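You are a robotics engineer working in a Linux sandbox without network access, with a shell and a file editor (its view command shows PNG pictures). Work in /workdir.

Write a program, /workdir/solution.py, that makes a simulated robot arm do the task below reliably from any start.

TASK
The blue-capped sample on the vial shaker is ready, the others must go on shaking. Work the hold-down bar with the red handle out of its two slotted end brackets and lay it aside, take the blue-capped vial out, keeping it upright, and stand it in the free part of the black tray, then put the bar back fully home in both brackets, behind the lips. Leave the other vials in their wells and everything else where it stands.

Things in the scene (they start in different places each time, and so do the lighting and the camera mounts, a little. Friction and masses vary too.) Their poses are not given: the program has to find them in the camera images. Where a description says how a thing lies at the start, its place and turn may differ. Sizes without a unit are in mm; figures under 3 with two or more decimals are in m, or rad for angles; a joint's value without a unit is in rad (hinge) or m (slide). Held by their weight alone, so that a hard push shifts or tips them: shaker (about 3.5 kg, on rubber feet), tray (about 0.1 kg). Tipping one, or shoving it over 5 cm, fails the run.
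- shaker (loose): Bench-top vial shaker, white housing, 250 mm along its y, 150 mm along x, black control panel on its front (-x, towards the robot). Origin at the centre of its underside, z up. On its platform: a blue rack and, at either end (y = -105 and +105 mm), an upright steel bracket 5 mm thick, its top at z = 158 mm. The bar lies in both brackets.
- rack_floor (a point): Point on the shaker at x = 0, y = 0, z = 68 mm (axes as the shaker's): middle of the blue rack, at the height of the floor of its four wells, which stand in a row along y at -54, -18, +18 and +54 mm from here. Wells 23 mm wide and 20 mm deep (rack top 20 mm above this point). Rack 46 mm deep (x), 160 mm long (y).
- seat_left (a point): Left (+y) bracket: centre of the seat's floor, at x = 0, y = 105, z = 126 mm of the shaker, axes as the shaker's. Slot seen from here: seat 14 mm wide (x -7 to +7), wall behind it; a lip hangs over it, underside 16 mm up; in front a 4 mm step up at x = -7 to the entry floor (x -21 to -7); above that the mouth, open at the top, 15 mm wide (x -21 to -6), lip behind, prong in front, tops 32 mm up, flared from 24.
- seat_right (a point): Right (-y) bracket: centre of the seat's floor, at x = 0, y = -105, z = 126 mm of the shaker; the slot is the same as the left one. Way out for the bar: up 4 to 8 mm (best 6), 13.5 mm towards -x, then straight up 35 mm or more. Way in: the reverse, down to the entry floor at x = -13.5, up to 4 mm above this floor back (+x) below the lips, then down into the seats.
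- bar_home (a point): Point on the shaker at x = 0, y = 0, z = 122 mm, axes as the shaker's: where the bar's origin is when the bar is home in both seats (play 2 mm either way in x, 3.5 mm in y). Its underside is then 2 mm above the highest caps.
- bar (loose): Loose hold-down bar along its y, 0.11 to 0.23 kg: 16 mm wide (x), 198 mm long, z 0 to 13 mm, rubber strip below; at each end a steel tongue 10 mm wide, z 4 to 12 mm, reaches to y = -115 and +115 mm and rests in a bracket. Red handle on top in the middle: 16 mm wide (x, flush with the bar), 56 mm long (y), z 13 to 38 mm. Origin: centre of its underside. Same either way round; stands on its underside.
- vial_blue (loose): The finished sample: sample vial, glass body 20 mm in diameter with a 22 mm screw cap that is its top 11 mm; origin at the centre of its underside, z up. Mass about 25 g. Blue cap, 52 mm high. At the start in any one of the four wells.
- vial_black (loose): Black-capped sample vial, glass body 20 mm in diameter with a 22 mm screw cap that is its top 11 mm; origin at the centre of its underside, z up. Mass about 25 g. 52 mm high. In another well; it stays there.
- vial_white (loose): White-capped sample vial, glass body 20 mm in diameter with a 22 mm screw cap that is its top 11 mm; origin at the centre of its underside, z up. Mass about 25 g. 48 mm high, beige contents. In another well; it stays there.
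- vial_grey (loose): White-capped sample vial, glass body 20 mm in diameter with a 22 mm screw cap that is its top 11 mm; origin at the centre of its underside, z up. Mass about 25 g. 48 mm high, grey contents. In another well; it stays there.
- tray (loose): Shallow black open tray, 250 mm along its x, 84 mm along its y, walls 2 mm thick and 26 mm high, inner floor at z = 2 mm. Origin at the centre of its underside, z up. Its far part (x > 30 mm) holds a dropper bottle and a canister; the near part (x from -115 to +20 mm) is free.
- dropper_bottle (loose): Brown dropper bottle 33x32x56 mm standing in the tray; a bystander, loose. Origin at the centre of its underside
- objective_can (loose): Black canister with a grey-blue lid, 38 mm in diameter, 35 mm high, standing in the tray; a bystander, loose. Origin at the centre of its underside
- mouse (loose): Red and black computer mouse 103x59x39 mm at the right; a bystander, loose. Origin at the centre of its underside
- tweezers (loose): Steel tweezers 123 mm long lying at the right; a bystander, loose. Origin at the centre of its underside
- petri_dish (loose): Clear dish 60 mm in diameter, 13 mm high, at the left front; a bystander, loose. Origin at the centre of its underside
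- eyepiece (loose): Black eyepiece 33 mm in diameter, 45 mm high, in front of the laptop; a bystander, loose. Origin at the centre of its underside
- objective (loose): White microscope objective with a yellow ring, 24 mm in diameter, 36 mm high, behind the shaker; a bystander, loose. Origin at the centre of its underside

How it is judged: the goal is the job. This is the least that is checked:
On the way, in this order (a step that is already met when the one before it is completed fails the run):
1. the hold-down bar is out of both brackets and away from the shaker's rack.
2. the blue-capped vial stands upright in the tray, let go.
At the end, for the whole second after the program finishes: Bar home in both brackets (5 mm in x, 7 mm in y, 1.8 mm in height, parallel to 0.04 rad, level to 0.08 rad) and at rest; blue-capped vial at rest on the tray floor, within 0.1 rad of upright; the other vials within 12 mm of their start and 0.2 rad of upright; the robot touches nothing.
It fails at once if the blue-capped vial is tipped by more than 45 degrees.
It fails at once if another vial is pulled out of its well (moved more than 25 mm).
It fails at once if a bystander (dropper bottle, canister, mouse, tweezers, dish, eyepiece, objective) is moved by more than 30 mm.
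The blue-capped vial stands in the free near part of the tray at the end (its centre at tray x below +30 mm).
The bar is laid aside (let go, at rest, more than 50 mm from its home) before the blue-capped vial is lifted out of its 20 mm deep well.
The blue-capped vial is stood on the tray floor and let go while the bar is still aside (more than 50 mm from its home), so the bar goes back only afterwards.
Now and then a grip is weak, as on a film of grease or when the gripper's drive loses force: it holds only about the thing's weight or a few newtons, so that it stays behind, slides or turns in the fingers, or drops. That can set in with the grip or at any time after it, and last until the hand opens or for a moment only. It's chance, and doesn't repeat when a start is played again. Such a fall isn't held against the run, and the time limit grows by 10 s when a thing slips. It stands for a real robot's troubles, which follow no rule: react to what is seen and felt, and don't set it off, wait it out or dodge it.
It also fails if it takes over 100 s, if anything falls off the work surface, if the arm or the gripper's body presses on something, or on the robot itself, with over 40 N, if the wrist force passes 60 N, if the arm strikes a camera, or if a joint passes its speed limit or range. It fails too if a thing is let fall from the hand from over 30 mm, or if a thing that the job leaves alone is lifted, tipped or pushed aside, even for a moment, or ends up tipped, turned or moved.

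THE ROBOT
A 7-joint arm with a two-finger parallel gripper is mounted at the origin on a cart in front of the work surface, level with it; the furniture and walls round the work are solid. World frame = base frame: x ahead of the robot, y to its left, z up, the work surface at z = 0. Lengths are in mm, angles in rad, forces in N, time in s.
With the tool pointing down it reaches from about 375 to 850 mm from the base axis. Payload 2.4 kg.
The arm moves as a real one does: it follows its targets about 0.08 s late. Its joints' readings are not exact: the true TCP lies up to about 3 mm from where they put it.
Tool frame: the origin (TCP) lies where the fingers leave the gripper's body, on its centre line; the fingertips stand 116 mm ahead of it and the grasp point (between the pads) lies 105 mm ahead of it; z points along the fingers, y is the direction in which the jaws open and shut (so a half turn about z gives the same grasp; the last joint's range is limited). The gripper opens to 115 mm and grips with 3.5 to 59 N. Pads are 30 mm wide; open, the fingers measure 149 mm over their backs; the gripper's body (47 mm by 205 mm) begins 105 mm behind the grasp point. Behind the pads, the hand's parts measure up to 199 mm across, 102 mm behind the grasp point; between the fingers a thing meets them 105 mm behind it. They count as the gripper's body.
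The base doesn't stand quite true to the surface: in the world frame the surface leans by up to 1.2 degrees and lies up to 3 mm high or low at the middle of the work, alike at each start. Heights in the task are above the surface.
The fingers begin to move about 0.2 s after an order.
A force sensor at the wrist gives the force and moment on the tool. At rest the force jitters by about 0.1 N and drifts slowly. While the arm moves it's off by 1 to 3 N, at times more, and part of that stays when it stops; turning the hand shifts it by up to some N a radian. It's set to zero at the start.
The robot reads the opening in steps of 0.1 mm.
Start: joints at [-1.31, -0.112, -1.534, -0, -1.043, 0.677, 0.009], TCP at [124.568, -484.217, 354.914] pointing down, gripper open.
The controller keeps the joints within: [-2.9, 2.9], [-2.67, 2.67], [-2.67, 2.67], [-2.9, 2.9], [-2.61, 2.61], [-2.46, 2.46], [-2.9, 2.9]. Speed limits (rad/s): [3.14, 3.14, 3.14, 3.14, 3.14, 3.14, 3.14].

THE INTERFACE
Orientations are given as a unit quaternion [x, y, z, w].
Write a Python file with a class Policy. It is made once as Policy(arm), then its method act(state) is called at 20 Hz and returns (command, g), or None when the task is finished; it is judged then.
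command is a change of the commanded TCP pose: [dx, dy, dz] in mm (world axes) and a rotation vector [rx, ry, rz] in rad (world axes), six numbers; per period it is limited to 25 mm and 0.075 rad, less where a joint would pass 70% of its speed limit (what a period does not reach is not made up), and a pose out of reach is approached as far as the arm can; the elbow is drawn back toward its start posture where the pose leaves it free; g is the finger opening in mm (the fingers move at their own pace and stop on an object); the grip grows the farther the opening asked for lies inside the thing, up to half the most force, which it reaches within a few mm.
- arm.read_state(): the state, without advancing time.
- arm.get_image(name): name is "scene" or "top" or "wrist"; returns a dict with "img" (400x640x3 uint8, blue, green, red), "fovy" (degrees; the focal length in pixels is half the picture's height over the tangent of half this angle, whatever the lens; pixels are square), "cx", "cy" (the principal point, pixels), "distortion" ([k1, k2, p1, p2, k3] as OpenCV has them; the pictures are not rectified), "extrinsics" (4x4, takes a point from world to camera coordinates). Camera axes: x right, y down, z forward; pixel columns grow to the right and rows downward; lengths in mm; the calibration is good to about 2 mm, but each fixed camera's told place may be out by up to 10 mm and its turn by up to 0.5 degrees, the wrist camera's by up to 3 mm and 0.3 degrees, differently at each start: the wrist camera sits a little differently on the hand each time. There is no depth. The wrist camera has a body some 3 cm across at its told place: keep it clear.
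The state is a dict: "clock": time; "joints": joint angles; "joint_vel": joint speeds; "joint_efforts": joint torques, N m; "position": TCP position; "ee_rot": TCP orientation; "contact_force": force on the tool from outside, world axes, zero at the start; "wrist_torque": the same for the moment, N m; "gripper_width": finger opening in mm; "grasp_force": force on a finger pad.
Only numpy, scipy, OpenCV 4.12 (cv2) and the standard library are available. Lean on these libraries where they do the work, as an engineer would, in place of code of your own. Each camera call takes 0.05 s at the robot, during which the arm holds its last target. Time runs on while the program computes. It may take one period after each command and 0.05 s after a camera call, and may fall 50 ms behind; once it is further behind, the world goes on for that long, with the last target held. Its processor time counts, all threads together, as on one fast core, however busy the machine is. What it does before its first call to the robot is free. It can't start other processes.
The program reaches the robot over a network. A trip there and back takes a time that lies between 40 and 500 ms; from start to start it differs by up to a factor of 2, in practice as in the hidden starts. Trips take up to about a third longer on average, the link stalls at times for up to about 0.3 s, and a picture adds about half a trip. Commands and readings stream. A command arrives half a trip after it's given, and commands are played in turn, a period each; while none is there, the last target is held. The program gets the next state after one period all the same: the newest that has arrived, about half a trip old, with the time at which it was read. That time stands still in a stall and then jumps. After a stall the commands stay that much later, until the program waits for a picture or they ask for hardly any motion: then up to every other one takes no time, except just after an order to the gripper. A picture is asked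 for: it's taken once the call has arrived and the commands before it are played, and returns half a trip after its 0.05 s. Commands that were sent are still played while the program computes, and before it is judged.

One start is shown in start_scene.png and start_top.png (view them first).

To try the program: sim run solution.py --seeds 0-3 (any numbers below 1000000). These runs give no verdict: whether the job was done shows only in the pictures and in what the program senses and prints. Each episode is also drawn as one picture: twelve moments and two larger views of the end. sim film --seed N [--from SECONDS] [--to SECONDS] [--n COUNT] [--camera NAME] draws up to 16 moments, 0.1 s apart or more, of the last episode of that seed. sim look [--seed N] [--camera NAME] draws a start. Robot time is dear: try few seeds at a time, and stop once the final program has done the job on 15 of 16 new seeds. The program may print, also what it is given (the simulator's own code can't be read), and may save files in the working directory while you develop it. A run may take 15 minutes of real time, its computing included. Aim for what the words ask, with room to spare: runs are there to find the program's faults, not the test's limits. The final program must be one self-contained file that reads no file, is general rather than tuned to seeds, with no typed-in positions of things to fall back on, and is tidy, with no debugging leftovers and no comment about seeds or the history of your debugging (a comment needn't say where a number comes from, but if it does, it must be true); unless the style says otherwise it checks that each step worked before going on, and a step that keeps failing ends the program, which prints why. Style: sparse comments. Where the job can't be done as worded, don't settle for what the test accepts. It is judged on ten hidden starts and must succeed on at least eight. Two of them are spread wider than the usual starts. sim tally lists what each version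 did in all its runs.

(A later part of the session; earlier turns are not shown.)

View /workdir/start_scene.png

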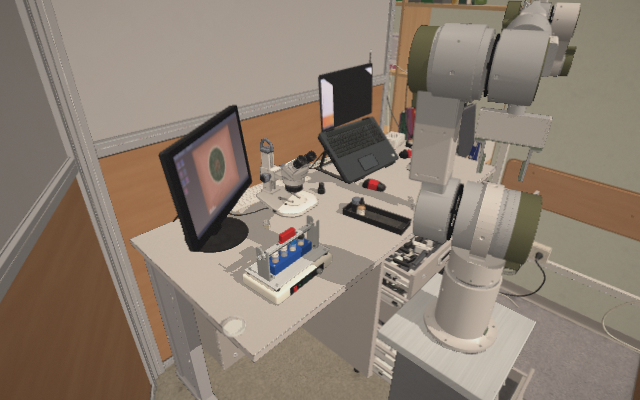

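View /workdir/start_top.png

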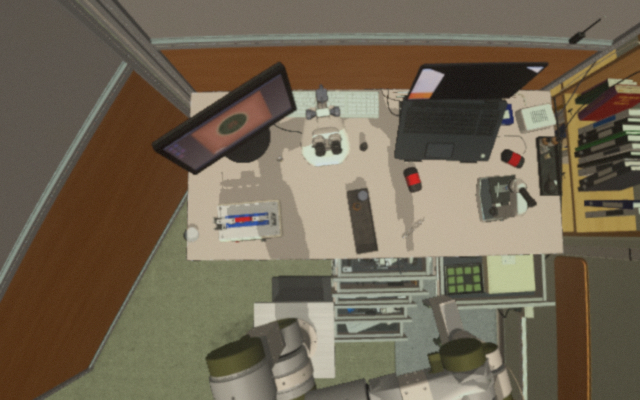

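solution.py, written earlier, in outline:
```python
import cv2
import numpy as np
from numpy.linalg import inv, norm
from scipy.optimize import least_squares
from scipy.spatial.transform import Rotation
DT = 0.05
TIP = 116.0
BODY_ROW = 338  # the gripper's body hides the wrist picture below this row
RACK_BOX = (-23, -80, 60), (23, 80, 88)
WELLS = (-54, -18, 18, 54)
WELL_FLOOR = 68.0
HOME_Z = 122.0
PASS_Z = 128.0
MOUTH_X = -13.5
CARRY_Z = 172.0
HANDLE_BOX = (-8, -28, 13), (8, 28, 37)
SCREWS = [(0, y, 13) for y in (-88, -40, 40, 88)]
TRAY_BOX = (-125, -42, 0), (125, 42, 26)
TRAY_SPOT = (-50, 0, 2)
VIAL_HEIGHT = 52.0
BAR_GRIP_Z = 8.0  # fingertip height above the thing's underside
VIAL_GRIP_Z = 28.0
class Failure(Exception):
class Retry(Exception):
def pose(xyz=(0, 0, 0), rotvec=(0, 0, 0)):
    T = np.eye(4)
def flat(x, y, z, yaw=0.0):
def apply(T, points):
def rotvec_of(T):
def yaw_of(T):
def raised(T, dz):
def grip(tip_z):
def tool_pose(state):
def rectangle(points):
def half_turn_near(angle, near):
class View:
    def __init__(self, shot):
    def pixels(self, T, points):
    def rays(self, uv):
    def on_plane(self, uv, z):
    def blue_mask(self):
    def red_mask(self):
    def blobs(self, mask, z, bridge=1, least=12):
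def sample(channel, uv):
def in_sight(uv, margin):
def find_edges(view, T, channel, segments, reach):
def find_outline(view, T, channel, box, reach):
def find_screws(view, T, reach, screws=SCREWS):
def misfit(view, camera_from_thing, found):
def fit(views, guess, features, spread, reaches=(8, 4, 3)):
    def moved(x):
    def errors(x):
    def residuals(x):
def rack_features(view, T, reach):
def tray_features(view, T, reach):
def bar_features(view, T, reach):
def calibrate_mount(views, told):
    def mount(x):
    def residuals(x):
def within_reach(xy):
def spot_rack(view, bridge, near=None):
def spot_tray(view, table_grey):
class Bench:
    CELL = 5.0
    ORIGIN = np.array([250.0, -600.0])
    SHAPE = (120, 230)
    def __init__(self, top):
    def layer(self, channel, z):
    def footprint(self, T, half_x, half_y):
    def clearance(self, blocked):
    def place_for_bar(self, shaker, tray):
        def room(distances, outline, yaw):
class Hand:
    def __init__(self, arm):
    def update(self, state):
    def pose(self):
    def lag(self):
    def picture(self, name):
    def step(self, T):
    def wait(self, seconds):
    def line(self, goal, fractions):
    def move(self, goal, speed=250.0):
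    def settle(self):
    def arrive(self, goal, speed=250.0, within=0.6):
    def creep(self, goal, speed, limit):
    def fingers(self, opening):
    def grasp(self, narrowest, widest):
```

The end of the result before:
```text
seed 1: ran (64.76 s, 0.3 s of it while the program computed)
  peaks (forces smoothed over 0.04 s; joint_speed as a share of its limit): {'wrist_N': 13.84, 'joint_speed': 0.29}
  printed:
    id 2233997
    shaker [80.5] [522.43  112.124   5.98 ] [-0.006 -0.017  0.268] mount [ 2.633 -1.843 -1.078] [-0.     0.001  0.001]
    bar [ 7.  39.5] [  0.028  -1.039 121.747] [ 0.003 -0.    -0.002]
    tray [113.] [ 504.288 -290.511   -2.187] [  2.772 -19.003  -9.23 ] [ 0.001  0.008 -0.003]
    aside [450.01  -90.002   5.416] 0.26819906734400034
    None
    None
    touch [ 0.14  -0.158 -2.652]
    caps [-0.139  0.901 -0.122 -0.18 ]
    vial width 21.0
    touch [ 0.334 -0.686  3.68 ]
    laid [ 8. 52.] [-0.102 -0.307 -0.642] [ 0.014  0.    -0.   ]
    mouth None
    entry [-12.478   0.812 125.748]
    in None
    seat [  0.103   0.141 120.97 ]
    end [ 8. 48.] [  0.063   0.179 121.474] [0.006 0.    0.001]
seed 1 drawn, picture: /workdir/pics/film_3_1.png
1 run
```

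View /workdir/pics/film_3_1.png

```bash
cd /workdir; cat > sheet.py <<'E'
import sys,pickle,cv2,numpy as np
log,ims,d=pickle.load(open(f'data/r{sys.argv[1]}.pkl','rb'))
idx=[int(a) for a in sys.argv[2:]] or range(2,len(ims))
O=[]
for i in idx:
    im=ims[i]; o=cv2.convertScaleAbs(im['img'][:350,140:500] if im['name']=='wrist' else cv2.resize(im['img'],(360,350)),alpha=1.3).copy()
    cv2.putText(o,f"{i} t={im['st']['clock']:.1f}",(2,14),0,.5,(0,255,255)); O.append(o)
while len(O)%5: O.append(O[0]*0)
cv2.imwrite('m.png',np.vstack([np.hstack(O[i:i+5]) for i in range(0,len(O),5)]))
E
cat > plot.py <<'E'
import sys,pickle,numpy as np
from solution import *
np.set_printoptions(precision=1,suppress=True,linewidth=200,floatmode='fixed')
log,ims,d=pickle.load(open(f'data/r{sys.argv[1]}.pkl','rb'))
S=d[sys.argv[5] if len(sys.argv)>5 else 'shaker']; a,b,k=map(float,sys.argv[2:5])
for st,T,g in log[::int(k)]:
    if a<=st['clock']<=b:
        P=inv(S)@tool_pose(st)@inv(grip(8)); C=inv(S)@T@inv(grip(8))
        print(f"{st['clock']:.2f}",C[:3,3],P[:3,3],rotvec_of(inv(C)@P)*1000,'F',st['contact_force']@S[:3,:3],'M',st['wrist_torque']@S[:3,:3]*10,g,round(st['gripper_width'],1),round(st['grasp_force'],1))
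E
python3 sheet.py 2233997; python3 plot.py 2233997 7 21 2; python3 plot.py 2233997 52 62 2
```

View /workdir/m.png

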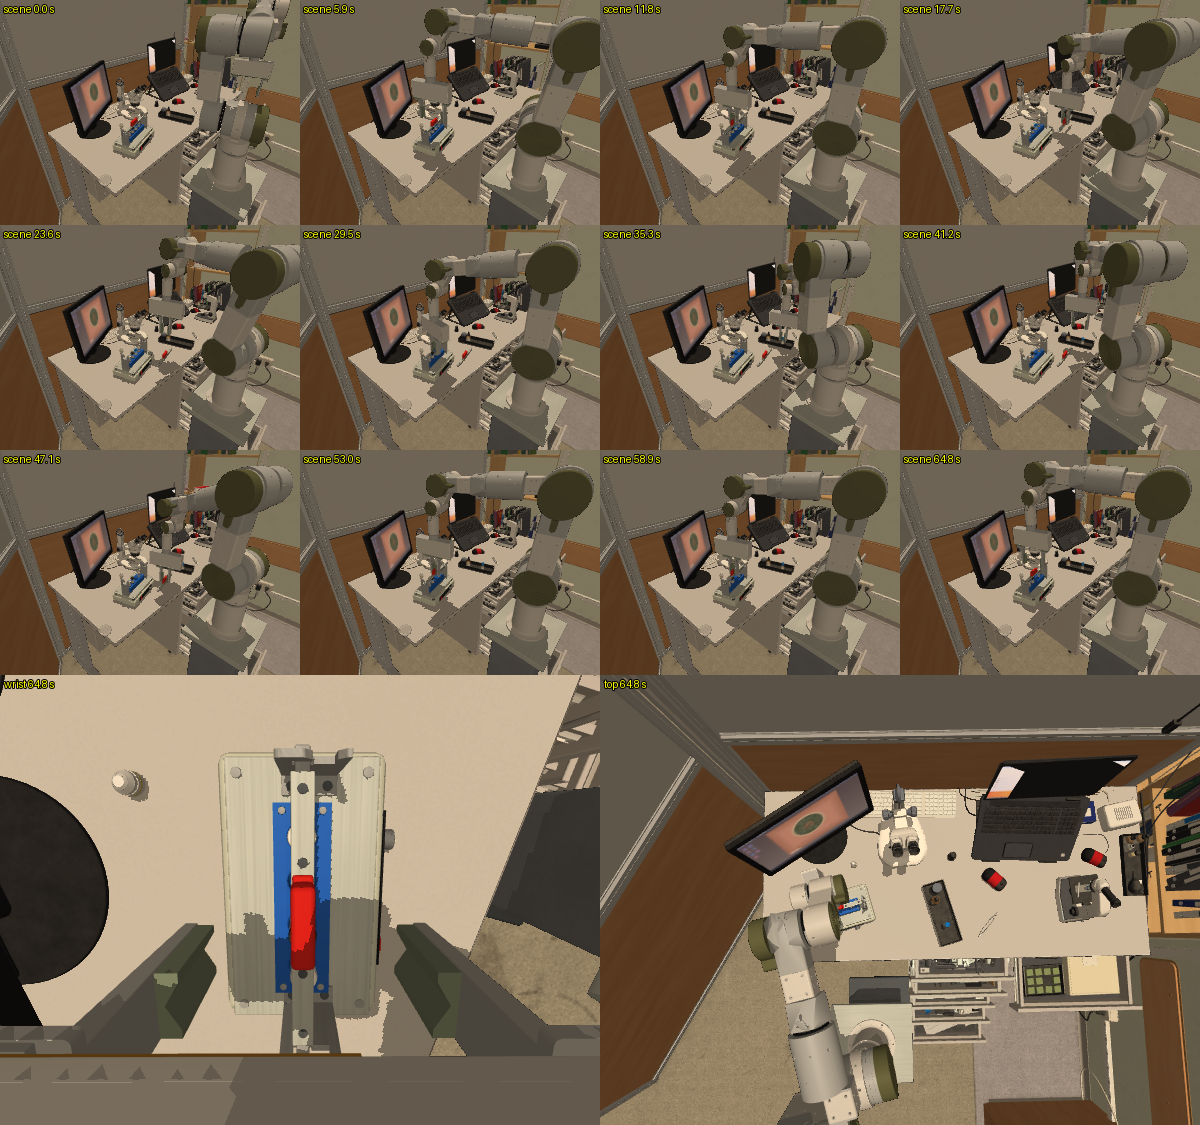

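```text
7.01 [ -7.3  11.0 166.9] [-28.2  45.9 189.0] [5.4 6.1 3.7] F [-1.4  1.4  1.1] M [1.0 0.4 0.0] 36 114.5 0.0
7.11 [ -0.9   0.5 160.9] [-20.3  29.6 176.6] [3.9 9.8 1.7] F [-0.0  2.6  0.7] M [0.2 0.0 0.1] 36 105.5 0.0
7.21 [ -0.0  -1.0 160.0] [-11.8  12.4 164.6] [ 1.6 11.2 -1.1] F [-0.5 -0.1 -2.1] M [-0.3 -0.2 -0.0] 36 93.5 0.0
7.31 [ -0.0  -1.0 160.0] [ -3.9   0.1 158.2] [-0.4  6.7 -3.4] F [ 0.0 -1.9 -0.6] M [-1.0 -0.9  0.1] 36 81.1 0.0
7.41 [ -0.0  -1.0 160.0] [ -1.9  -2.4 157.4] [-0.2  5.6 -2.7] F [-0.4 -0.7 -0.3] M [-0.1  0.2  0.1] 36 68.8 0.0
7.51 [ -0.0  -1.0 160.0] [ -0.1  -2.4 159.1] [-0.5  1.3 -1.8] F [ 0.4 -0.4  0.9] M [ 0.0 -0.5 -0.1] 36 56.4 0.0
7.61 [ -0.0  -1.0 160.0] [ -0.6  -1.9 158.6] [ 0.0  2.8 -1.3] F [-0.2  0.8 -0.5] M [ 0.7  0.2 -0.0] 36 43.9 0.0
7.71 [ -0.0  -1.0 160.0] [ -0.2  -2.4 159.1] [-0.5  1.8 -1.8] F [ 0.3 -0.3  0.3] M [-0.1  0.0 -0.0] 36 37.0 0.0
7.81 [ -0.0  -1.0 160.0] [ -0.5  -2.2 158.7] [-0.3  2.6 -1.7] F [-0.0  0.3  0.4] M [ 0.2  0.2 -0.1] 36 36.1 0.0
7.91 [ -0.0  -1.0 160.0] [ -0.3  -2.1 159.1] [-0.2  1.8 -1.5] F [0.2 0.2 0.3] M [ 0.6 -0.1  0.1] 36 36.0 0.0
8.01 [ -0.0  -1.0 160.0] [ -0.2  -2.3 159.4] [-0.4  1.1 -1.8] F [0.2 0.0 0.4] M [ 0.1 -0.1 -0.0] 36 36.0 0.0
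8.11 [ -0.0  -1.0 160.0] [ -0.1  -2.1 159.7] [-0.4  0.6 -1.5] F [ 0.3 -0.1  0.1] M [ 0.2  0.0 -0.0] 36 36.0 0.0
8.21 [ -0.0  -1.0 160.0] [ -0.1  -1.8 159.9] [-0.3  0.3 -0.9] F [ 0.3  0.4 -0.1] M [ 0.4 -0.0 -0.1] 36 36.0 0.0
8.31 [ -0.0  -1.0 160.0] [ -0.0  -1.6 160.0] [-0.4  0.2 -0.5] F [0.1 0.3 0.3] M [ 0.2 -0.0 -0.1] 36 36.0 0.0
8.41 [ -0.0  -1.0 159.3] [ -0.0  -1.5 160.0] [-0.4  0.1 -0.3] F [0.3 0.0 0.3] M [ 0.2  0.1 -0.1] 36 36.0 0.0
8.69 [ -0.0  -1.0 154.1] [  0.0  -1.3 160.0] [-0.3  0.1 -0.0] F [0.2 0.0 0.2] M [ 0.2  0.1 -0.0] 36 36.0 0.0
8.79 [ -0.0  -1.0 145.7] [  0.3  -1.4 160.0] [-0.4 -0.7  0.0] F [ 0.1  0.0 -0.1] M [0.3 0.3 0.0] 36 36.0 0.0
8.89 [ -0.0  -1.0 136.3] [  3.9  -1.6 159.5] [ -0.9 -10.0  -0.0] F [-0.0 -0.5  0.5] M [ 0.2 -0.5  0.0] 36 36.0 0.0
8.99 [ -0.0  -1.0 127.9] [  3.9  -1.4 152.4] [ -0.9 -11.5   0.2] F [-0.2 -0.4  0.5] M [0.3 0.1 0.0] 36 36.0 0.0
9.09 [ -0.0  -1.0 122.7] [  1.4  -1.2 140.1] [-0.5 -4.9  0.3] F [-0.4 -0.1 -1.0] M [ 0.2  0.2 -0.0] 36 36.0 0.0
9.19 [ -0.0  -1.0 122.0] [  0.1  -1.1 129.5] [-0.3 -0.8  0.4] F [ 0.6 -0.2  0.3] M [ 0.2 -0.0  0.0] 36 36.0 0.0
9.29 [ -0.0  -1.0 122.0] [ -0.5  -1.0 122.9] [-0.2  1.0  0.5] F [ 0.7  0.8 -0.7] M [ 0.3 -0.0  0.0] 36 36.0 0.0
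9.39 [ -0.0  -1.0 122.0] [ -0.4  -1.0 121.6] [-0.3  1.1  0.5] F [-0.3  0.3 -0.5] M [ 0.1  0.2 -0.0] 36 36.0 0.0
9.49 [ -0.0  -1.0 122.0] [  0.5  -1.1 122.1] [-0.4 -1.0  0.6] F [0.5 0.3 0.0] M [ 0.2 -0.3  0.0] 36 36.0 0.0
9.59 [ -0.0  -1.0 122.0] [  0.0  -1.0 121.7] [-0.3  0.1  0.5] F [0.0 0.4 0.2] M [0.3 0.2 0.0] 36 36.0 0.0
9.69 [ -0.0  -1.0 122.0] [  0.3  -1.1 122.0] [-0.4 -0.7  0.6] F [0.6 0.1 0.5] M [ 0.3 -0.1 -0.0] 36 36.0 0.0
9.79 [ -0.0  -1.0 122.0] [  0.1  -1.0 121.8] [-0.3 -0.1  0.6] F [-0.0 -0.1  0.5] M [0.3 0.2 0.1] 36 36.0 0.0
9.89 [ -0.0  -1.0 122.0] [  0.3  -1.1 122.0] [-0.4 -0.5  0.5] F [ 0.2 -0.0  0.3] M [ 0.3  0.0 -0.0] 36 36.0 0.0
9.99 [ -0.0  -1.0 122.0] [  0.1  -1.1 121.8] [-0.3 -0.2  0.5] F [-0.1  0.3 -0.2] M [0.3 0.1 0.1] 36 36.0 0.0
10.28 [ -0.0  -1.0 122.0] [  0.3  -0.8 121.9] [ 0.1 -0.5  0.5] F [ 0.2 -0.2  0.2] M [ 0.2 -0.0 -0.0] 6 36.0 0.0
10.38 [ -0.0  -1.0 122.0] [  0.2  -0.8 121.8] [ 0.1 -0.3  0.5] F [0.3 0.0 0.1] M [0.3 0.1 0.0] 6 36.0 0.0
10.47 [ -0.0  -1.0 122.0] [  0.3  -0.8 121.9] [ 0.1 -0.6  0.5] F [0.3 0.0 0.1] M [ 0.3 -0.0  0.0] 6 36.0 0.0
10.57 [ -0.0  -1.0 122.0] [  0.2  -0.8 121.9] [ 0.1 -0.4  0.5] F [0.2 0.2 0.0] M [ 0.2  0.1 -0.0] 6 31.8 0.0
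10.68 [ -0.0  -1.0 122.0] [  0.2  -0.8 121.9] [ 0.1 -0.5  0.5] F [0.2 0.1 0.1] M [ 0.3 -0.1 -0.0] 6 20.6 0.0
10.78 [ -0.0  -1.0 122.0] [  0.2  -0.8 121.9] [ 0.1 -0.3  0.5] F [ 0.3 -0.0 -0.0] M [-0.0  0.2 -0.2] 6 15.9 29.5
11.07 [ -0.0  -1.0 122.8] [  0.2  -0.8 121.9] [ 0.1 -0.3  0.5] F [ 0.3  0.0 -0.0] M [0.2 0.2 0.0] 6 15.9 29.5
11.17 [ -0.0  -1.0 124.5] [  0.2  -0.8 121.9] [ 0.1 -0.3  0.5] F [ 0.4 -0.1 -0.0] M [ 0.2  0.3 -0.1] 6 15.9 29.5
11.27 [ -0.0  -1.0 126.4] [  0.2  -0.8 121.9] [ 0.2 -0.3  0.5] F [ 0.3  0.0 -0.1] M [ 0.1  0.1 -0.0] 6 15.9 29.5
11.37 [ -0.0  -1.0 127.8] [  0.2  -0.8 121.9] [ 0.1 -0.3  0.5] F [ 0.4  0.0 -0.1] M [0.2 0.0 0.0] 6 15.9 29.5
11.47 [ -0.0  -1.0 128.0] [ -1.6  -0.7 122.2] [0.4 4.3 0.5] F [ 0.0 -0.2 -2.0] M [ 0.4  0.1 -0.1] 6 15.9 29.5
11.57 [ -0.0  -1.0 128.0] [ -1.2  -0.8 124.2] [0.3 4.2 0.5] F [-0.1 -0.1 -1.2] M [ 0.2  0.1 -0.0] 6 15.9 29.5
11.67 [ -0.0  -1.0 128.0] [ -0.6  -0.8 125.8] [0.2 2.5 0.4] F [-0.3 -0.3 -1.3] M [ 0.2 -0.1 -0.0] 6 15.9 29.5
11.77 [ -0.0  -1.0 128.0] [ -0.4  -0.8 126.6] [0.2 1.8 0.4] F [ 0.2  0.1 -1.2] M [ 0.3  0.1 -0.0] 6 15.9 29.5
11.87 [ -0.0  -1.0 128.0] [ -0.2  -0.8 127.2] [0.2 1.0 0.4] F [-0.1  0.1 -1.1] M [ 0.2  0.0 -0.0] 6 15.9 29.5
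11.97 [ -0.0  -1.0 128.0] [ -0.1  -0.9 127.6] [0.2 0.4 0.4] F [ 0.3 -0.3 -1.3] M [0.3 0.1 0.0] 6 15.9 29.5
12.07 [ -0.0  -1.0 128.0] [ -0.0  -0.9 127.7] [0.2 0.2 0.3] F [ 0.2  0.0 -1.4] M [ 0.4 -0.0 -0.1] 6 15.9 29.5
12.36 [ -1.5  -1.0 128.0] [  0.0  -1.2 127.9] [ 0.2  0.0 -0.2] F [ 0.2  0.1 -1.3] M [ 0.3  0.1 -0.0] 6 15.9 29.5
12.46 [ -3.0  -1.0 128.0] [  0.0  -1.2 127.9] [ 0.1 -0.1 -0.2] F [ 0.3 -0.0 -1.3] M [ 0.2 -0.1 -0.1] 6 15.9 29.5
12.56 [ -4.5  -1.0 128.0] [ -0.4  -1.2 129.4] [ 0.1 -1.0 -0.4] F [ 0.2 -0.0 -1.1] M [ 0.3  0.3 -0.1] 6 15.9 29.5
12.66 [ -6.0  -1.0 128.0] [ -1.4  -1.1 129.9] [ 0.2 -1.9 -0.4] F [ 1.2  0.4 -4.8] M [ 0.7 -2.3 -0.1] 6 15.9 29.5
12.76 [ -7.5  -1.0 128.0] [ -4.0  -1.2 129.9] [ 0.1  0.3 -0.5] F [-0.6 -0.0 -0.9] M [0.1 0.2 0.1] 6 15.9 29.5
12.86 [ -9.0  -1.0 128.0] [ -5.2  -1.1 129.6] [ 0.1 -0.9 -0.6] F [ 0.3  0.2 -1.2] M [ 0.4 -0.1  0.0] 6 15.9 29.5
12.96 [-10.5  -1.0 128.0] [ -7.2  -1.1 128.9] [ 0.2 -0.2 -0.7] F [ 0.6  0.4 -0.7] M [ 0.3  0.1 -0.1] 6 15.9 29.5
13.06 [-12.0  -1.0 128.0] [ -8.8  -1.1 128.4] [ 0.2  0.1 -0.4] F [ 0.1  0.2 -1.1] M [0.2 0.0 0.0] 6 15.9 29.5
13.16 [-13.5  -1.0 128.0] [-10.3  -1.1 128.2] [ 0.2  0.0 -0.3] F [-0.0  0.3 -0.9] M [ 0.3  0.0 -0.0] 6 15.9 29.5
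13.26 [-13.5  -1.0 128.0] [-11.8  -1.1 128.2] [ 0.1  0.0 -0.2] F [ 0.7  0.5 -1.3] M [ 0.3 -0.0 -0.1] 6 15.9 29.5
13.36 [-13.5  -1.0 128.0] [-13.3  -1.1 128.1] [ 0.1  0.2 -0.2] F [ 0.3  0.1 -1.1] M [ 0.3  0.2 -0.0] 6 15.9 29.5
13.46 [-13.5  -1.0 128.0] [-13.5  -1.1 128.2] [ 0.1 -0.2 -0.2] F [ 0.5 -0.0 -0.9] M [ 0.3 -0.2 -0.0] 6 15.9 29.5
13.56 [-13.5  -1.0 128.0] [-13.5  -1.1 128.1] [ 0.2 -0.2 -0.1] F [ 0.3  0.1 -0.9] M [ 0.3  0.1 -0.1] 6 15.9 29.5
13.66 [-13.5  -1.0 128.0] [-13.5  -1.1 128.2] [ 0.1 -0.3 -0.2] F [ 0.4  0.1 -1.0] M [0.3 0.0 0.0] 6 15.9 29.5
13.76 [-13.5  -1.0 128.0] [-13.5  -1.1 128.1] [ 0.1 -0.1 -0.1] F [ 0.3  0.2 -1.0] M [0.3 0.1 0.1] 6 15.9 29.5
13.86 [-13.5  -1.0 128.0] [-13.5  -1.1 128.1] [ 0.2 -0.2 -0.1] F [ 0.5  0.2 -1.3] M [ 0.3  0.0 -0.0] 6 15.9 29.5
13.96 [-13.5  -1.0 129.7] [-13.5  -1.1 128.1] [ 0.1 -0.2 -0.1] F [ 0.3  0.3 -1.1] M [ 0.3  0.0 -0.0] 6 15.9 29.5
14.06 [-13.5  -1.0 133.1] [-13.5  -1.1 128.1] [ 0.1 -0.2 -0.1] F [ 0.4  0.2 -1.2] M [ 0.3 -0.0 -0.1] 6 15.9 29.5
14.16 [-13.5  -1.0 136.5] [-13.5  -1.1 128.1] [ 0.1 -0.2 -0.1] F [ 0.6  0.2 -1.0] M [ 0.3 -0.1 -0.0] 6 15.9 29.5
14.26 [-13.5  -1.0 139.8] [-15.2  -1.0 128.9] [ 0.4  3.1 -0.2] F [-0.5 -0.3 -0.9] M [0.3 0.4 0.0] 6 15.9 29.5
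14.36 [-13.5  -1.0 143.2] [-14.8  -1.1 133.5] [ 0.2  2.4 -0.1] F [-0.4  0.1 -0.8] M [ 0.2  0.1 -0.1] 6 15.9 29.5
14.46 [-13.5  -1.0 146.6] [-13.6  -1.2 138.4] [ 0.1 -0.2 -0.2] F [ 0.3  1.3 -1.5] M [ 0.3 -0.2  0.1] 6 15.9 29.5
14.56 [-13.5  -1.0 150.0] [-13.6  -1.2 142.3] [ 0.2  0.0 -0.3] F [ 0.1  0.9 -1.7] M [ 0.3  0.1 -0.0] 6 15.9 29.5
14.66 [-13.5  -1.0 153.4] [-13.6  -1.2 145.9] [ 0.1  0.1 -0.3] F [ 0.6 -0.0 -1.0] M [ 0.2 -0.0  0.0] 6 15.9 29.5
14.76 [-13.5  -1.0 156.8] [-13.5  -1.3 149.4] [ 0.1 -0.0 -0.4] F [ 0.8  0.2 -1.3] M [ 0.3 -0.1 -0.1] 6 15.9 29.5
14.86 [-13.5  -1.0 160.2] [-13.5  -1.3 152.9] [ 0.1  0.0 -0.5] F [ 0.3  0.1 -0.5] M [0.3 0.0 0.1] 6 15.9 29.5
14.96 [-13.5  -1.0 163.5] [-13.5  -1.3 156.3] [ 0.1  0.0 -0.5] F [-0.4 -0.2 -1.5] M [0.3 0.0 0.1] 6 15.9 29.5
15.06 [-13.5  -1.0 166.9] [-13.5  -1.4 159.8] [ 0.1 -0.0 -0.5] F [ 0.4  0.5 -1.0] M [0.3 0.1 0.0] 6 15.9 29.5
15.16 [-13.5  -1.0 170.3] [-13.5  -1.4 163.2] [ 0.1 -0.0 -0.6] F [-0.0 -0.1 -1.2] M [ 0.4  0.0 -0.1] 6 15.9 29.5
15.26 [-13.5  -1.0 172.0] [-13.5  -1.4 166.5] [ 0.2  0.1 -0.6] F [ 0.2  0.6 -1.6] M [ 0.3  0.0 -0.1] 6 15.9 29.5
15.36 [-13.5  -1.0 172.0] [-13.5  -1.4 169.9] [ 0.2  0.1 -0.7] F [ 0.4 -0.5 -1.3] M [ 0.3  0.1 -0.0] 6 15.9 29.5
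15.46 [-13.5  -1.0 172.0] [-12.9  -1.5 172.7] [-0.0 -1.7 -0.7] F [ 0.2  0.1 -0.5] M [ 0.2 -0.1 -0.0] 6 15.9 29.5
15.74 [-15.4  -4.2 172.0] [-13.4  -1.5 172.3] [ 0.1 -0.5 -0.7] F [ 0.0  0.6 -1.8] M [0.2 0.1 0.0] 6 15.9 29.5
15.84 [-20.9 -13.1 172.0] [-13.2  -1.5 172.5] [ 0.1 -0.9 -0.7] F [ 0.1  0.0 -1.2] M [ 0.3 -0.1  0.0] 6 15.9 29.5
15.94 [-29.1 -26.6 172.0] [-14.1  -2.4 173.1] [ 0.8 -1.0  3.2] F [ 1.2  1.4 -1.5] M [ 2.1 -0.2  0.2] 6 15.9 29.5
16.04 [-39.4 -43.6 172.0] [-19.3 -11.0 174.2] [ 0.0 -0.4  3.3] F [ 0.6  0.3 -1.7] M [ 0.9 -0.5 -0.0] 6 15.9 29.5
16.14 [-51.2 -63.0 172.0] [-28.1 -24.6 173.2] [-0.3  0.9  2.5] F [-1.0  0.8 -1.8] M [ 0.9 -0.2 -0.1] 6 15.9 29.5
16.24 [-63.9 -83.8 172.0] [-38.6 -42.0 173.1] [-0.9  1.1  1.4] F [ 1.1  2.8 -2.0] M [ 0.8 -0.1 -0.0] 6 15.9 29.5
16.34 [ -76.7 -104.8  172.0] [-50.2 -61.7 173.5] [-1.7  0.5  0.8] F [-0.5  0.8 -0.5] M [ 0.2 -0.1 -0.1] 6 15.9 29.5
16.44 [ -89.0 -125.1  172.0] [-62.8 -82.3 173.7] [-1.7  0.3  0.4] F [ 0.1  0.8 -0.7] M [0.4 0.0 0.1] 6 15.9 29.5
16.54 [-100.2 -143.4  172.0] [ -75.8 -103.5  173.8] [-1.9  0.3 -0.1] F [-1.1 -0.4 -1.9] M [0.1 0.1 0.1] 6 15.9 29.5
16.64 [-109.5 -158.8  172.0] [ -88.3 -124.0  173.9] [-2.1  0.2 -0.7] F [ 0.5 -1.1 -0.6] M [ 0.0  0.3 -0.0] 6 15.9 29.5
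16.74 [-116.4 -170.1  172.0] [ -99.7 -142.7  174.0] [-2.3  0.2 -1.3] F [ 0.4  1.5 -0.6] M [-0.1  0.2 -0.1] 6 15.9 29.5
16.84 [-120.2 -176.3  172.0] [-109.5 -158.6  174.0] [-2.5  0.5 -1.9] F [ 1.0 -0.4 -2.5] M [-0.3  0.3 -0.0] 6 15.9 29.5
16.94 [-120.7 -177.1  170.8] [-116.8 -170.5  173.9] [-2.6  0.5 -2.5] F [ 0.2 -0.8  0.4] M [-0.5  0.7 -0.0] 6 15.9 29.5
17.04 [-120.8 -177.0  162.0] [-120.4 -177.0  173.4] [-2.1 -0.2 -2.6] F [-0.2 -0.8 -1.1] M [-0.6  0.4 -0.1] 6 15.9 29.5
17.14 [-121.1 -176.9  146.4] [-120.8 -177.8  172.3] [-1.3 -1.2 -1.2] F [ 0.0  0.4 -0.5] M [0.1 0.2 0.1] 6 15.9 29.5
17.24 [-121.4 -176.7  125.8] [-121.1 -177.4  166.0] [-1.5 -2.6 -0.7] F [-0.4 -0.7 -1.1] M [0.3 0.7 0.0] 6 15.9 29.5
17.34 [-121.8 -176.5  102.2] [-120.5 -177.5  150.9] [-2.0 -4.4 -0.5] F [-0.2 -1.0 -2.5] M [ 0.3 -0.4  0.0] 6 15.9 29.5
17.44 [-122.2 -176.3   77.7] [-121.6 -176.9  129.1] [-0.5 -1.4 -0.5] F [-0.2  0.1 -0.4] M [ 0.5 -0.0 -0.0] 6 15.9 29.5
17.54 [-122.5 -176.1   54.2] [-122.6 -176.6  105.3] [ 0.1  0.2 -0.6] F [ 1.3  1.8 -0.8] M [0.1 0.1 0.1] 6 15.9 29.5
17.64 [-122.9 -176.0   33.6] [-123.0 -176.3   80.7] [ 0.4  0.5 -0.5] F [-1.2  0.5 -1.5] M [ 0.2 -0.0  0.0] 6 15.9 29.5
17.74 [-123.1 -175.9   18.0] [-123.8 -175.8   56.6] [ 0.9  1.5 -0.5] F [ 0.1  2.9 -1.4] M [ 0.4  0.2 -0.1] 6 15.9 29.5
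17.84 [-123.2 -175.8    9.2] [-124.0 -175.8   35.2] [ 1.0  1.7 -0.6] F [ 0.9  0.8 -1.4] M [ 0.2 -0.0 -0.1] 6 15.9 29.5
17.94 [-123.3 -175.8    8.0] [-124.5 -175.6   18.6] [ 1.4  2.6 -0.6] F [ 1.8  0.5 -2.5] M [ 0.2  0.1 -0.0] 6 15.9 29.5
18.04 [-123.3 -175.8    8.0] [-124.8 -175.4    8.8] [ 1.7  3.1 -0.6] F [ 0.6  0.9 -2.6] M [ 0.3  0.0 -0.1] 6 15.9 29.5
18.14 [-123.3 -175.8    8.0] [-124.2 -175.7    7.3] [ 1.2  2.1 -0.6] F [ 0.1  0.4 -1.5] M [0.5 0.5 0.0] 6 15.9 29.5
18.24 [-123.3 -175.8    8.0] [-122.8 -176.4    7.7] [-0.5 -1.0 -0.6] F [ 1.1 -0.2 -0.4] M [-0.2 -0.8  0.0] 6 15.9 29.5
18.34 [-123.3 -175.8    8.0] [-123.2 -176.1    7.5] [ 0.1 -0.1 -0.5] F [ 0.7  0.3 -1.2] M [0.4 0.1 0.0] 6 15.9 29.5
18.44 [-123.3 -175.8    8.0] [-123.1 -176.2    7.6] [-0.1 -0.4 -0.5] F [ 0.3  0.4 -0.6] M [0.3 0.0 0.0] 6 15.9 29.5
18.54 [-123.3 -175.8    8.0] [-123.2 -176.2    7.6] [-0.0 -0.1 -0.6] F [-0.5  0.1 -0.6] M [ 0.3  0.2 -0.0] 6 15.9 29.5
18.64 [-123.3 -175.8    8.0] [-123.2 -176.2    7.6] [ 0.0 -0.1 -0.5] F [ 0.1 -0.1 -0.9] M [ 0.3  0.1 -0.0] 6 15.9 29.5
18.74 [-123.3 -175.8    8.0] [-123.1 -176.2    7.6] [-0.1 -0.3 -0.5] F [-0.1 -0.1 -0.9] M [0.2 0.0 0.1] 6 15.9 29.5
18.84 [-123.3 -175.8    8.0] [-123.2 -176.2    7.5] [ 0.0 -0.0 -0.5] F [ 0.1  0.4 -1.2] M [ 0.2  0.1 -0.1] 6 15.9 29.5
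18.94 [-123.3 -175.8    8.0] [-123.0 -176.3    7.6] [-0.2 -0.4 -0.5] F [ 0.3 -0.3 -1.0] M [ 0.2 -0.1  0.0] 6 15.9 29.5
19.04 [-123.3 -175.8    8.0] [-123.2 -176.2    7.5] [ 0.1 -0.0 -0.5] F [-0.2 -0.1 -1.3] M [ 0.4  0.2 -0.0] 6 15.9 29.5
19.32 [-123.3 -175.8    7.2] [-122.9 -176.4    8.0] [-0.4 -0.8 -0.5] F [ 0.2 -0.3 -1.1] M [ 0.3  0.1 -0.0] 6 15.9 29.5
19.43 [-123.3 -175.8    6.4] [-122.9 -176.3    8.1] [-0.4 -0.8 -0.5] F [ 0.5 -0.2 -1.0] M [ 0.2 -0.1  0.0] 6 15.9 29.5
19.52 [-123.3 -175.8    5.6] [-123.3 -176.2    7.5] [-0.1 -0.3 -0.5] F [ 0.1 -0.3 -1.3] M [0.2 0.1 0.0] 6 15.9 29.5
19.62 [-123.3 -175.8    4.8] [-123.3 -176.2    7.1] [-0.2 -0.5 -0.6] F [ 0.0 -0.1 -1.1] M [ 0.3  0.0 -0.0] 6 15.9 29.5
19.73 [-123.3 -175.7    4.0] [-123.1 -176.0    6.9] [-0.3 -0.9 -0.1] F [ 0.0  0.1 -1.1] M [0.4 0.0 0.1] 6 15.9 29.5
19.82 [-123.3 -175.7    3.2] [-123.1 -175.9    6.5] [-0.4 -0.9  0.0] F [ 0.3 -0.3 -1.0] M [0.3 0.2 0.0] 6 15.9 29.5
19.93 [-123.3 -175.7    2.4] [-123.2 -175.9    5.5] [-0.2 -0.5  0.1] F [-0.0 -0.2 -1.4] M [ 0.2  0.1 -0.0] 6 15.9 29.5
20.02 [-123.4 -175.7    1.6] [-123.4 -175.8    4.0] [0.1 0.0 0.1] F [-0.0  0.2 -1.4] M [ 0.3 -0.0 -0.1] 6 15.9 29.5
20.12 [-123.4 -175.7    0.8] [-123.5 -175.8    2.8] [0.1 0.2 0.1] F [-0.1  0.4 -1.0] M [ 0.2  0.0 -0.1] 6 15.9 29.5
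20.23 [-123.4 -175.7   -0.0] [-123.4 -175.8    1.8] [0.2 0.2 0.1] F [ 0.3  0.6 -0.8] M [0.2 0.0 0.0] 6 15.9 29.5
20.32 [-123.4 -175.7   -0.8] [-123.4 -175.8    0.9] [0.1 0.2 0.1] F [ 0.2  0.0 -1.2] M [ 0.3  0.1 -0.0] 6 15.9 29.5
20.43 [-123.4 -175.7   -1.6] [-123.4 -175.8    0.0] [0.1 0.2 0.1] F [ 0.7  0.4 -1.6] M [ 0.3  0.0 -0.0] 6 15.9 29.5
20.52 [-123.4 -175.7   -2.4] [-123.4 -175.8   -0.8] [0.2 0.2 0.1] F [ 0.3  0.2 -1.1] M [ 0.4 -0.0 -0.0] 6 15.9 29.5
20.62 [-123.4 -175.7   -3.2] [-123.4 -175.8   -1.6] [0.1 0.1 0.1] F [-0.1 -0.5 -1.2] M [ 0.3  0.1 -0.1] 6 15.9 29.5
20.73 [-123.5 -175.7   -4.0] [-123.4 -175.8   -2.4] [0.1 0.0 0.1] F [ 0.1 -0.3 -0.9] M [0.3 0.1 0.0] 6 15.9 29.5
20.82 [-123.5 -175.7   -4.8] [-123.3 -175.9   -2.6] [-0.0 -0.0 -0.0] F [-0.5  0.4  1.7] M [ 1.0  1.8 -0.2] 6 15.9 29.5
20.93 [-123.2 -175.9   -2.7] [-123.2 -175.9   -2.7] [0.1 0.2 0.0] F [-1.6  1.0 10.2] M [ 2.4  4.8 -0.2] 6 15.9 29.5
52.08 [-13.5  -0.0 143.8] [-12.8   0.5 149.1] [-0.1 -1.3  1.1] F [-0.4 -0.1 -1.6] M [0.5 0.0 0.0] 6 15.9 29.5
52.17 [-13.5  -0.0 141.4] [-12.8   0.5 146.6] [-0.1 -1.3  1.1] F [-0.1  0.1 -0.7] M [0.3 0.0 0.1] 6 15.9 29.5
52.27 [-13.5  -0.0 138.9] [-12.8   0.5 144.1] [-0.1 -1.2  1.2] F [-0.1  0.1 -1.4] M [ 0.3  0.1 -0.1] 6 15.9 29.5
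52.38 [-13.5  -0.0 136.5] [-12.8   0.6 141.7] [-0.1 -1.3  1.2] F [ 0.7  0.4 -0.9] M [ 0.3  0.1 -0.0] 6 15.9 29.5
52.48 [-13.5  -0.0 134.0] [-12.8   0.6 139.2] [-0.1 -1.3  1.2] F [-0.2  0.3 -1.0] M [ 0.3  0.1 -0.1] 6 15.9 29.5
52.58 [-13.5  -0.0 134.0] [-12.8   0.6 136.8] [-0.1 -1.3  1.3] F [-0.4 -0.1 -0.8] M [0.4 0.1 0.0] 6 15.9 29.5
52.67 [-13.5  -0.0 134.0] [-12.9   0.6 134.4] [-0.0 -1.1  1.3] F [ 0.1 -0.2 -0.8] M [ 0.3 -0.2  0.0] 6 15.9 29.5
52.77 [-13.5  -0.0 133.6] [-13.3   0.9 133.6] [0.4 0.1 1.3] F [-0.2  0.4 -1.4] M [ 0.3  0.4 -0.0] 6 15.9 29.5
52.88 [-13.5  -0.0 132.8] [-12.9   0.7 133.9] [ 0.2 -0.9  1.3] F [ 0.1  0.6 -0.6] M [ 0.2 -0.1  0.0] 6 15.9 29.5
52.98 [-13.5  -0.0 132.0] [-13.1   0.8 133.6] [ 0.4 -0.5  1.3] F [ 0.2  0.3 -1.0] M [ 0.3  0.4 -0.0] 6 15.9 29.5
53.08 [-13.5  -0.0 131.2] [-12.0   0.8 133.6] [ 0.2 -3.3  1.3] F [ 0.1  0.5 -0.9] M [ 0.4 -0.3  0.1] 6 15.9 29.5
53.17 [-13.5  -0.0 130.5] [-12.7   0.8 132.4] [ 0.3 -1.7  1.3] F [ 0.4 -0.0 -0.9] M [ 0.2  0.2 -0.0] 6 15.9 29.5
53.27 [-13.5  -0.0 129.7] [-12.8   0.8 131.4] [ 0.3 -1.2  1.3] F [ 0.1  0.2 -1.0] M [ 0.4  0.0 -0.0] 6 15.9 29.5
53.38 [-13.5  -0.0 128.9] [-12.7   0.8 130.6] [ 0.3 -1.4  1.3] F [-0.2 -0.0 -0.6] M [ 0.4 -0.0  0.0] 6 15.9 29.5
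53.48 [-13.5  -0.0 128.1] [-12.7   0.8 129.8] [ 0.3 -1.3  1.3] F [-0.1  0.3 -0.8] M [ 0.3  0.0 -0.1] 6 15.9 29.5
53.58 [-13.5  -0.0 127.3] [-12.8   0.8 129.0] [ 0.3 -1.3  1.3] F [ 0.1  0.2 -0.9] M [ 0.3  0.1 -0.0] 6 15.9 29.5
53.67 [-13.5  -0.0 126.5] [-12.8   0.8 128.2] [ 0.3 -1.2  1.3] F [ 0.2  0.1 -0.7] M [ 0.3  0.1 -0.0] 6 15.9 29.5
53.77 [-13.5  -0.0 125.7] [-12.8   0.8 127.5] [ 0.3 -1.3  1.4] F [-0.0  0.2 -1.0] M [0.3 0.0 0.0] 6 15.9 29.5
53.88 [-13.5  -0.0 124.9] [-12.8   0.8 126.7] [ 0.3 -1.3  1.3] F [ 0.2 -0.4 -1.0] M [0.4 0.0 0.1] 6 15.9 29.5
53.98 [-13.5  -0.0 124.2] [-12.7   0.8 126.3] [ 0.3 -1.5  1.6] F [-0.3 -0.2  1.7] M [2.2 1.3 0.5] 6 15.9 29.5
54.08 [-13.5  -0.0 123.4] [-12.6   0.9 126.0] [ 0.6 -1.8  1.7] F [-1.0 -0.4  4.5] M [5.7 2.3 0.9] 6 15.9 29.5
54.17 [-12.5   0.8 125.7] [-12.5   0.8 125.2] [-0.0 -0.0 -0.1] F [-1.0 -0.1  4.6] M [5.8 2.5 1.0] 6 15.9 29.5
54.27 [-12.5   0.8 125.7] [-12.4   0.7 125.0] [-0.0 -0.2 -0.6] F [-1.4  0.3  8.0] M [6.0 4.0 0.4] 6 15.9 29.5
54.38 [-12.5   0.8 125.7] [-12.4   0.7 125.0] [-0.0 -0.2 -0.6] F [-1.5  0.3  8.6] M [5.9 4.0 0.5] 6 15.9 29.5
54.48 [-12.5   0.8 125.7] [-12.4   0.7 125.0] [-0.0 -0.2 -0.6] F [-1.3  0.3  8.5] M [6.0 3.8 0.4] 6 15.9 29.5
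54.77 [-12.7   0.6 126.3] [-12.4   0.7 125.0] [ 0.2 -0.7 -0.2] F [-1.4  0.3  8.4] M [6.2 3.9 0.4] 6 15.9 29.5
54.87 [-13.2   0.2 127.5] [-12.4   0.7 125.0] [ 0.5 -1.8  0.6] F [-1.5  0.2  8.5] M [6.1 4.0 0.5] 6 15.9 29.5
54.97 [-13.5  -0.0 128.0] [-12.4   0.7 125.0] [ 0.6 -2.3  1.1] F [-1.5  0.3  8.3] M [6.2 3.9 0.4] 6 15.9 29.5
55.07 [-13.5  -0.0 128.0] [-12.4   0.7 125.0] [ 0.6 -2.3  1.1] F [-1.5  0.2  8.4] M [6.1 3.9 0.4] 6 15.9 29.5
55.17 [-13.5  -0.0 128.0] [-12.4   0.7 125.0] [ 0.6 -2.2  1.1] F [-1.4  0.4  8.5] M [6.1 3.8 0.5] 6 15.9 29.5
55.27 [-13.5  -0.0 128.0] [-12.4   0.7 125.0] [ 0.6 -2.3  1.0] F [-1.5  0.4  8.5] M [6.2 3.9 0.5] 6 15.9 29.5
55.37 [-12.5   0.6 125.2] [-12.4   0.7 125.0] [ 0.0 -0.2  0.1] F [-1.5  0.4  8.4] M [6.3 3.9 0.5] 6 15.9 29.5
55.47 [-12.9   0.3 126.5] [-12.4   0.7 125.0] [ 0.3 -1.1  0.5] F [-1.4  0.3  8.5] M [6.1 3.9 0.6] 6 15.9 29.5
55.57 [-13.4   0.1 127.8] [-12.4   0.7 125.0] [ 0.6 -2.1  1.0] F [-1.2  0.4  8.2] M [6.1 3.3 0.4] 6 15.9 29.5
55.67 [-13.5  -0.0 128.0] [-12.4   0.7 125.0] [ 0.8 -1.7  0.9] F [-0.3  0.7  3.8] M [6.2 1.0 0.5] 6 15.9 29.5
55.77 [-13.5  -0.0 128.0] [-13.6   0.2 125.6] [0.4 1.6 0.2] F [-0.1 -0.6 -0.8] M [ 0.1 -0.5 -0.0] 6 15.9 29.5
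55.87 [-13.5  -0.0 128.0] [-15.4   0.2 126.4] [ 0.6  5.9 -0.2] F [-0.2  0.3 -1.1] M [0.5 0.2 0.0] 6 15.9 29.5
55.97 [-13.5  -0.0 128.0] [-14.4   0.1 128.3] [ 0.4  3.2 -0.2] F [ 0.2  0.4 -1.4] M [ 0.2 -0.1 -0.0] 6 15.9 29.5
56.07 [-13.5  -0.0 128.0] [-14.0   0.1 129.8] [ 0.4  1.7 -0.2] F [ 0.3  0.1 -1.0] M [ 0.3 -0.0  0.0] 6 15.9 29.5
56.17 [-13.5  -0.0 128.0] [-13.9   0.1 130.4] [ 0.4  1.3 -0.4] F [ 0.2  0.1 -1.0] M [0.3 0.0 0.0] 6 15.9 29.5
56.27 [-13.5  -0.0 128.0] [-13.9   0.0 130.8] [ 0.4  1.0 -0.4] F [ 0.2  0.1 -1.2] M [ 0.3 -0.1 -0.0] 6 15.9 29.5
56.37 [-13.5  -0.0 128.0] [-13.9   0.1 131.0] [ 0.4  0.9 -0.4] F [ 0.2  0.3 -0.9] M [ 0.4  0.0 -0.0] 6 15.9 29.5
56.47 [-13.9   0.1 130.8] [-13.9   0.1 131.1] [ 0.0  0.1 -0.0] F [ 0.1  0.1 -1.1] M [ 0.3 -0.0 -0.1] 6 15.9 29.5
56.57 [-13.7   0.0 129.6] [-13.9  -0.2 131.1] [-0.3  0.5 -0.3] F [ 0.1 -0.0 -1.4] M [ 0.2  0.1 -0.1] 6 15.9 29.5
56.67 [-13.5   0.0 128.3] [-13.9  -0.3 131.1] [-0.3  0.9 -0.4] F [ 0.3  0.2 -1.3] M [ 0.4 -0.1 -0.0] 6 15.9 29.5
56.77 [-13.5  -0.0 128.0] [-13.9  -0.4 131.1] [-0.6  1.0 -0.5] F [ 0.4  0.2 -1.1] M [ 0.2 -0.0 -0.1] 6 15.9 29.5
56.87 [-13.5  -0.0 128.0] [-13.9  -0.5 131.2] [-0.7  0.9 -0.5] F [ 0.3  0.2 -0.9] M [ 0.3  0.1 -0.0] 6 15.9 29.5
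56.97 [-13.5  -0.0 128.0] [-13.3  -0.5 131.1] [-0.9 -0.6 -0.5] F [ 0.3  0.1 -0.9] M [ 0.3 -0.0 -0.0] 6 15.9 29.5
57.07 [-13.5  -0.0 128.0] [-13.3  -0.5 130.7] [-0.9 -1.0 -0.4] F [ 0.3  0.1 -1.0] M [0.3 0.2 0.0] 6 15.9 29.5
57.17 [-13.5  -0.0 128.0] [-13.5  -0.5 129.9] [-0.9 -0.7 -0.5] F [ 0.0  0.3 -1.3] M [ 0.2  0.2 -0.1] 6 15.9 29.5
57.27 [-13.5  -0.0 128.0] [-13.3  -0.5 129.6] [-0.9 -1.3 -0.4] F [ 0.3  0.5 -1.4] M [0.3 0.0 0.0] 6 15.9 29.5
57.37 [-13.5  -0.0 128.0] [-13.3  -0.5 129.4] [-0.9 -1.3 -0.4] F [ 0.4  0.4 -1.3] M [ 0.4  0.1 -0.0] 6 15.9 29.5
57.47 [-12.8  -0.5 129.2] [-13.3  -0.5 129.3] [-0.0 -0.1 -0.0] F [ 0.2  0.2 -1.0] M [ 0.3  0.0 -0.0] 6 15.9 29.5
57.57 [-11.8  -0.5 129.1] [-13.3  -0.5 128.8] [-0.1  0.3 -0.1] F [ 0.4  0.3 -1.2] M [ 0.3 -0.1 -0.1] 6 15.9 29.5
57.67 [-10.9  -0.4 129.1] [-13.3  -0.5 128.3] [-0.1  1.0 -0.1] F [ 0.4 -0.0 -0.8] M [ 0.5  0.0 -0.1] 6 15.9 29.5
57.77 [ -9.9  -0.4 129.0] [-13.5  -0.5 126.5] [-0.1  3.4 -0.1] F [ 0.4  0.4 -1.1] M [ 0.3  0.1 -0.0] 6 15.9 29.5
57.87 [ -9.0  -0.3 128.9] [-13.5  -0.5 125.4] [0.1 5.3 0.1] F [-0.8  0.1  1.2] M [2.8 1.9 0.5] 6 15.9 29.5
57.97 [ -8.1  -0.3 128.8] [-10.9  -0.6 126.0] [-0.3  1.7 -0.2] F [ 0.1  0.7 -0.9] M [ 0.3 -0.3 -0.1] 6 15.9 29.5
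58.07 [ -7.1  -0.3 128.7] [ -9.2  -0.6 126.7] [-0.3  0.4 -0.1] F [-0.1  0.4 -0.9] M [ 0.4 -0.2  0.1] 6 15.9 29.5
58.17 [ -6.2  -0.2 128.6] [ -8.4  -0.8 127.1] [-0.5  0.8 -0.3] F [-0.3 -0.1 -1.1] M [ 0.3  0.0 -0.1] 6 15.9 29.5
58.27 [ -5.2  -0.2 128.5] [ -7.4  -0.7 127.3] [-0.5  0.9 -0.2] F [ 0.1  0.6 -1.4] M [0.3 0.1 0.0] 6 15.9 29.5
58.37 [ -4.3  -0.2 128.4] [ -6.5  -0.8 127.3] [-0.5  1.1 -0.3] F [ 0.1  0.5 -0.8] M [0.3 0.0 0.1] 6 15.9 29.5
58.47 [ -3.3  -0.1 128.4] [ -5.5  -0.9 127.3] [-0.6  1.2 -0.3] F [-0.4 -0.1 -0.9] M [ 0.2 -0.0 -0.0] 6 15.9 29.5
58.57 [ -2.4  -0.1 128.3] [ -4.6  -0.9 127.3] [-0.7  1.2 -0.3] F [ 0.1 -0.1 -1.0] M [ 0.3  0.1 -0.0] 6 15.9 29.5
58.67 [ -1.4  -0.1 128.2] [ -3.7  -0.9 127.2] [-0.7  1.3 -0.4] F [ 0.1 -0.2 -0.9] M [ 0.3 -0.1 -0.0] 6 15.9 29.5
58.77 [ -0.5  -0.0 128.1] [ -2.7  -1.0 127.1] [-0.8  1.3 -0.4] F [ 0.4  0.1 -1.1] M [ 0.3 -0.0 -0.0] 6 15.9 29.5
58.87 [ -0.0  -0.0 128.0] [ -1.8  -1.0 127.1] [-0.8  1.4 -0.3] F [ 0.2  0.0 -1.3] M [ 0.1 -0.1  0.0] 6 15.9 29.5
58.97 [ -0.0  -0.0 128.0] [ -0.8  -0.6 127.0] [-0.7  1.5  0.3] F [ 0.2  0.5 -1.1] M [0.3 0.1 0.1] 6 15.9 29.5
59.07 [ -0.0  -0.0 128.0] [ -0.1  -0.5 126.9] [-0.8  1.3  0.5] F [ 0.1 -0.1 -1.4] M [ 0.3 -0.2 -0.0] 6 15.9 29.5
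59.17 [ -0.0   0.0 127.3] [ -0.1  -0.3 126.9] [-0.7  1.5  0.7] F [ 0.4  0.0 -1.3] M [ 0.3  0.0 -0.0] 6 15.9 29.5
59.27 [ -0.0   0.0 126.5] [ -0.2  -0.3 126.8] [-0.8  1.6  0.7] F [-0.1  0.3 -1.0] M [ 0.2  0.0 -0.1] 6 15.9 29.5
59.37 [ -0.0  -0.0 125.7] [ -0.2  -0.3 126.9] [-0.8  1.5  0.7] F [-0.2  0.0 -1.0] M [0.3 0.1 0.0] 6 15.9 29.5
59.47 [ -0.0  -0.0 124.9] [  0.3  -0.3 126.8] [-0.8  0.8  0.7] F [ 0.4 -0.1 -1.0] M [ 0.3 -0.2  0.0] 6 15.9 29.5
59.57 [ -0.0   0.0 124.1] [  0.2  -0.3 126.4] [-0.8  1.4  0.7] F [ 0.3  0.1 -1.2] M [ 0.3  0.0 -0.0] 6 15.9 29.5
59.67 [  0.0  -0.0 123.3] [  0.7  -0.3 126.1] [-0.8  0.6  0.7] F [ 0.4  0.5 -0.7] M [ 0.2  0.2 -0.1] 6 15.9 29.5
59.77 [ -0.0  -0.0 122.5] [  0.7  -0.3 124.7] [-0.8  0.3  0.7] F [-0.0  0.2 -0.9] M [ 0.4 -0.1 -0.0] 6 15.9 29.5
59.87 [ -0.0   0.0 121.7] [ -0.1  -0.2 123.0] [-0.7  1.8  0.7] F [ 0.4  0.3 -1.5] M [ 0.3  0.1 -0.0] 6 15.9 29.5
59.97 [ -0.0  -0.0 120.9] [ -0.1   0.0 121.9] [-0.3  1.6  0.7] F [ 0.3 -0.3 -1.4] M [ 0.3 -0.1 -0.1] 6 15.9 29.5
60.07 [ -0.0   0.0 120.2] [ -0.1   0.1 121.3] [-0.0  1.3  0.9] F [-0.4 -0.2  1.4] M [2.4 0.9 0.5] 6 15.9 29.5
60.17 [  0.1   0.1 121.0] [  0.1   0.1 121.0] [ 0.0  0.0 -0.0] F [-1.1 -0.7  4.2] M [4.5 2.2 0.9] 6 15.9 29.5
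60.27 [  0.1   0.1 121.0] [  0.1   0.1 120.9] [-0.1 -0.1 -0.0] F [-1.9 -0.5  9.1] M [4.8 4.6 0.7] 6 15.9 29.5
60.37 [  0.1   0.1 121.0] [  0.1   0.1 120.8] [-0.1  0.1 -0.0] F [-2.1 -0.5 11.1] M [5.0 5.4 0.8] 6 15.9 29.5
60.47 [  0.1   0.1 121.0] [  0.1   0.1 120.9] [-0.1  0.0 -0.1] F [-2.1 -0.7 11.2] M [4.9 5.4 0.6] 6 15.9 29.5
60.57 [  0.1   0.1 121.0] [  0.1   0.1 120.8] [-0.1  0.1 -0.1] F [-2.2 -0.5 11.2] M [5.0 5.4 0.6] 36 15.9 29.5
60.86 [  0.1   0.1 121.0] [  0.2   0.1 120.9] [-0.1  0.0 -0.1] F [-2.2 -0.6 11.3] M [5.0 5.4 0.7] 36 15.9 29.5
60.96 [  0.1   0.1 121.0] [  0.1   0.1 120.9] [-0.1  0.1 -0.1] F [-2.1 -0.5 11.3] M [5.0 5.5 0.7] 36 15.9 29.5
61.06 [  0.1   0.1 121.0] [  0.1   0.1 120.8] [-0.1  0.0 -0.2] F [-2.7  0.9  5.8] M [1.7 4.5 0.5] 36 16.0 2.6
61.16 [  0.1   0.1 121.0] [ -1.1   0.2 118.7] [ 0.0  3.3 -0.5] F [-1.2  0.2 -0.9] M [0.2 1.3 0.0] 36 24.5 0.0
61.26 [  0.1   0.1 121.0] [  0.2   0.1 119.5] [-0.2  0.5 -0.4] F [-0.1 -0.2  0.8] M [ 0.2 -0.0  0.0] 36 34.0 0.0
61.36 [  0.1   0.1 121.0] [ -0.5   0.1 118.8] [-0.1  2.2 -0.6] F [-0.2 -0.1 -0.5] M [ 0.2  0.1 -0.0] 36 35.8 0.0
61.46 [  0.1   0.1 122.7] [  0.3   0.1 119.4] [-0.2  0.3 -0.3] F [ 0.7 -0.3  0.6] M [ 0.3 -0.7  0.0] 36 36.0 0.0
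61.56 [  0.3   0.0 133.6] [ -0.3   0.1 118.9] [-0.1  1.8 -0.1] F [ 0.2 -0.3 -0.5] M [ 0.3 -0.0 -0.0] 36 36.0 0.0
61.66 [  0.5  -0.1 148.3] [  0.1   0.1 119.4] [-0.1  1.1  0.1] F [ 0.1 -0.2 -0.2] M [ 0.2 -0.3 -0.0] 36 36.0 0.0
61.76 [  0.7  -0.2 159.2] [ -2.9   0.2 124.9] [ 0.4 10.8  0.2] F [ 0.4 -0.2 -1.7] M [ 0.2  0.7 -0.1] 36 36.0 0.0
61.86 [  0.7  -0.2 163.2] [ -0.3  -0.0 142.2] [-0.0  5.3  0.6] F [-0.6 -0.1  1.4] M [ 0.2 -0.1  0.0] 100 36.0 0.0
61.96 [  0.3  -0.1 174.6] [  3.1  -0.1 158.0] [-0.5 -3.2  1.6] F [0.1 0.3 1.2] M [ 0.3 -0.2  0.0] 100 36.0 0.0
```

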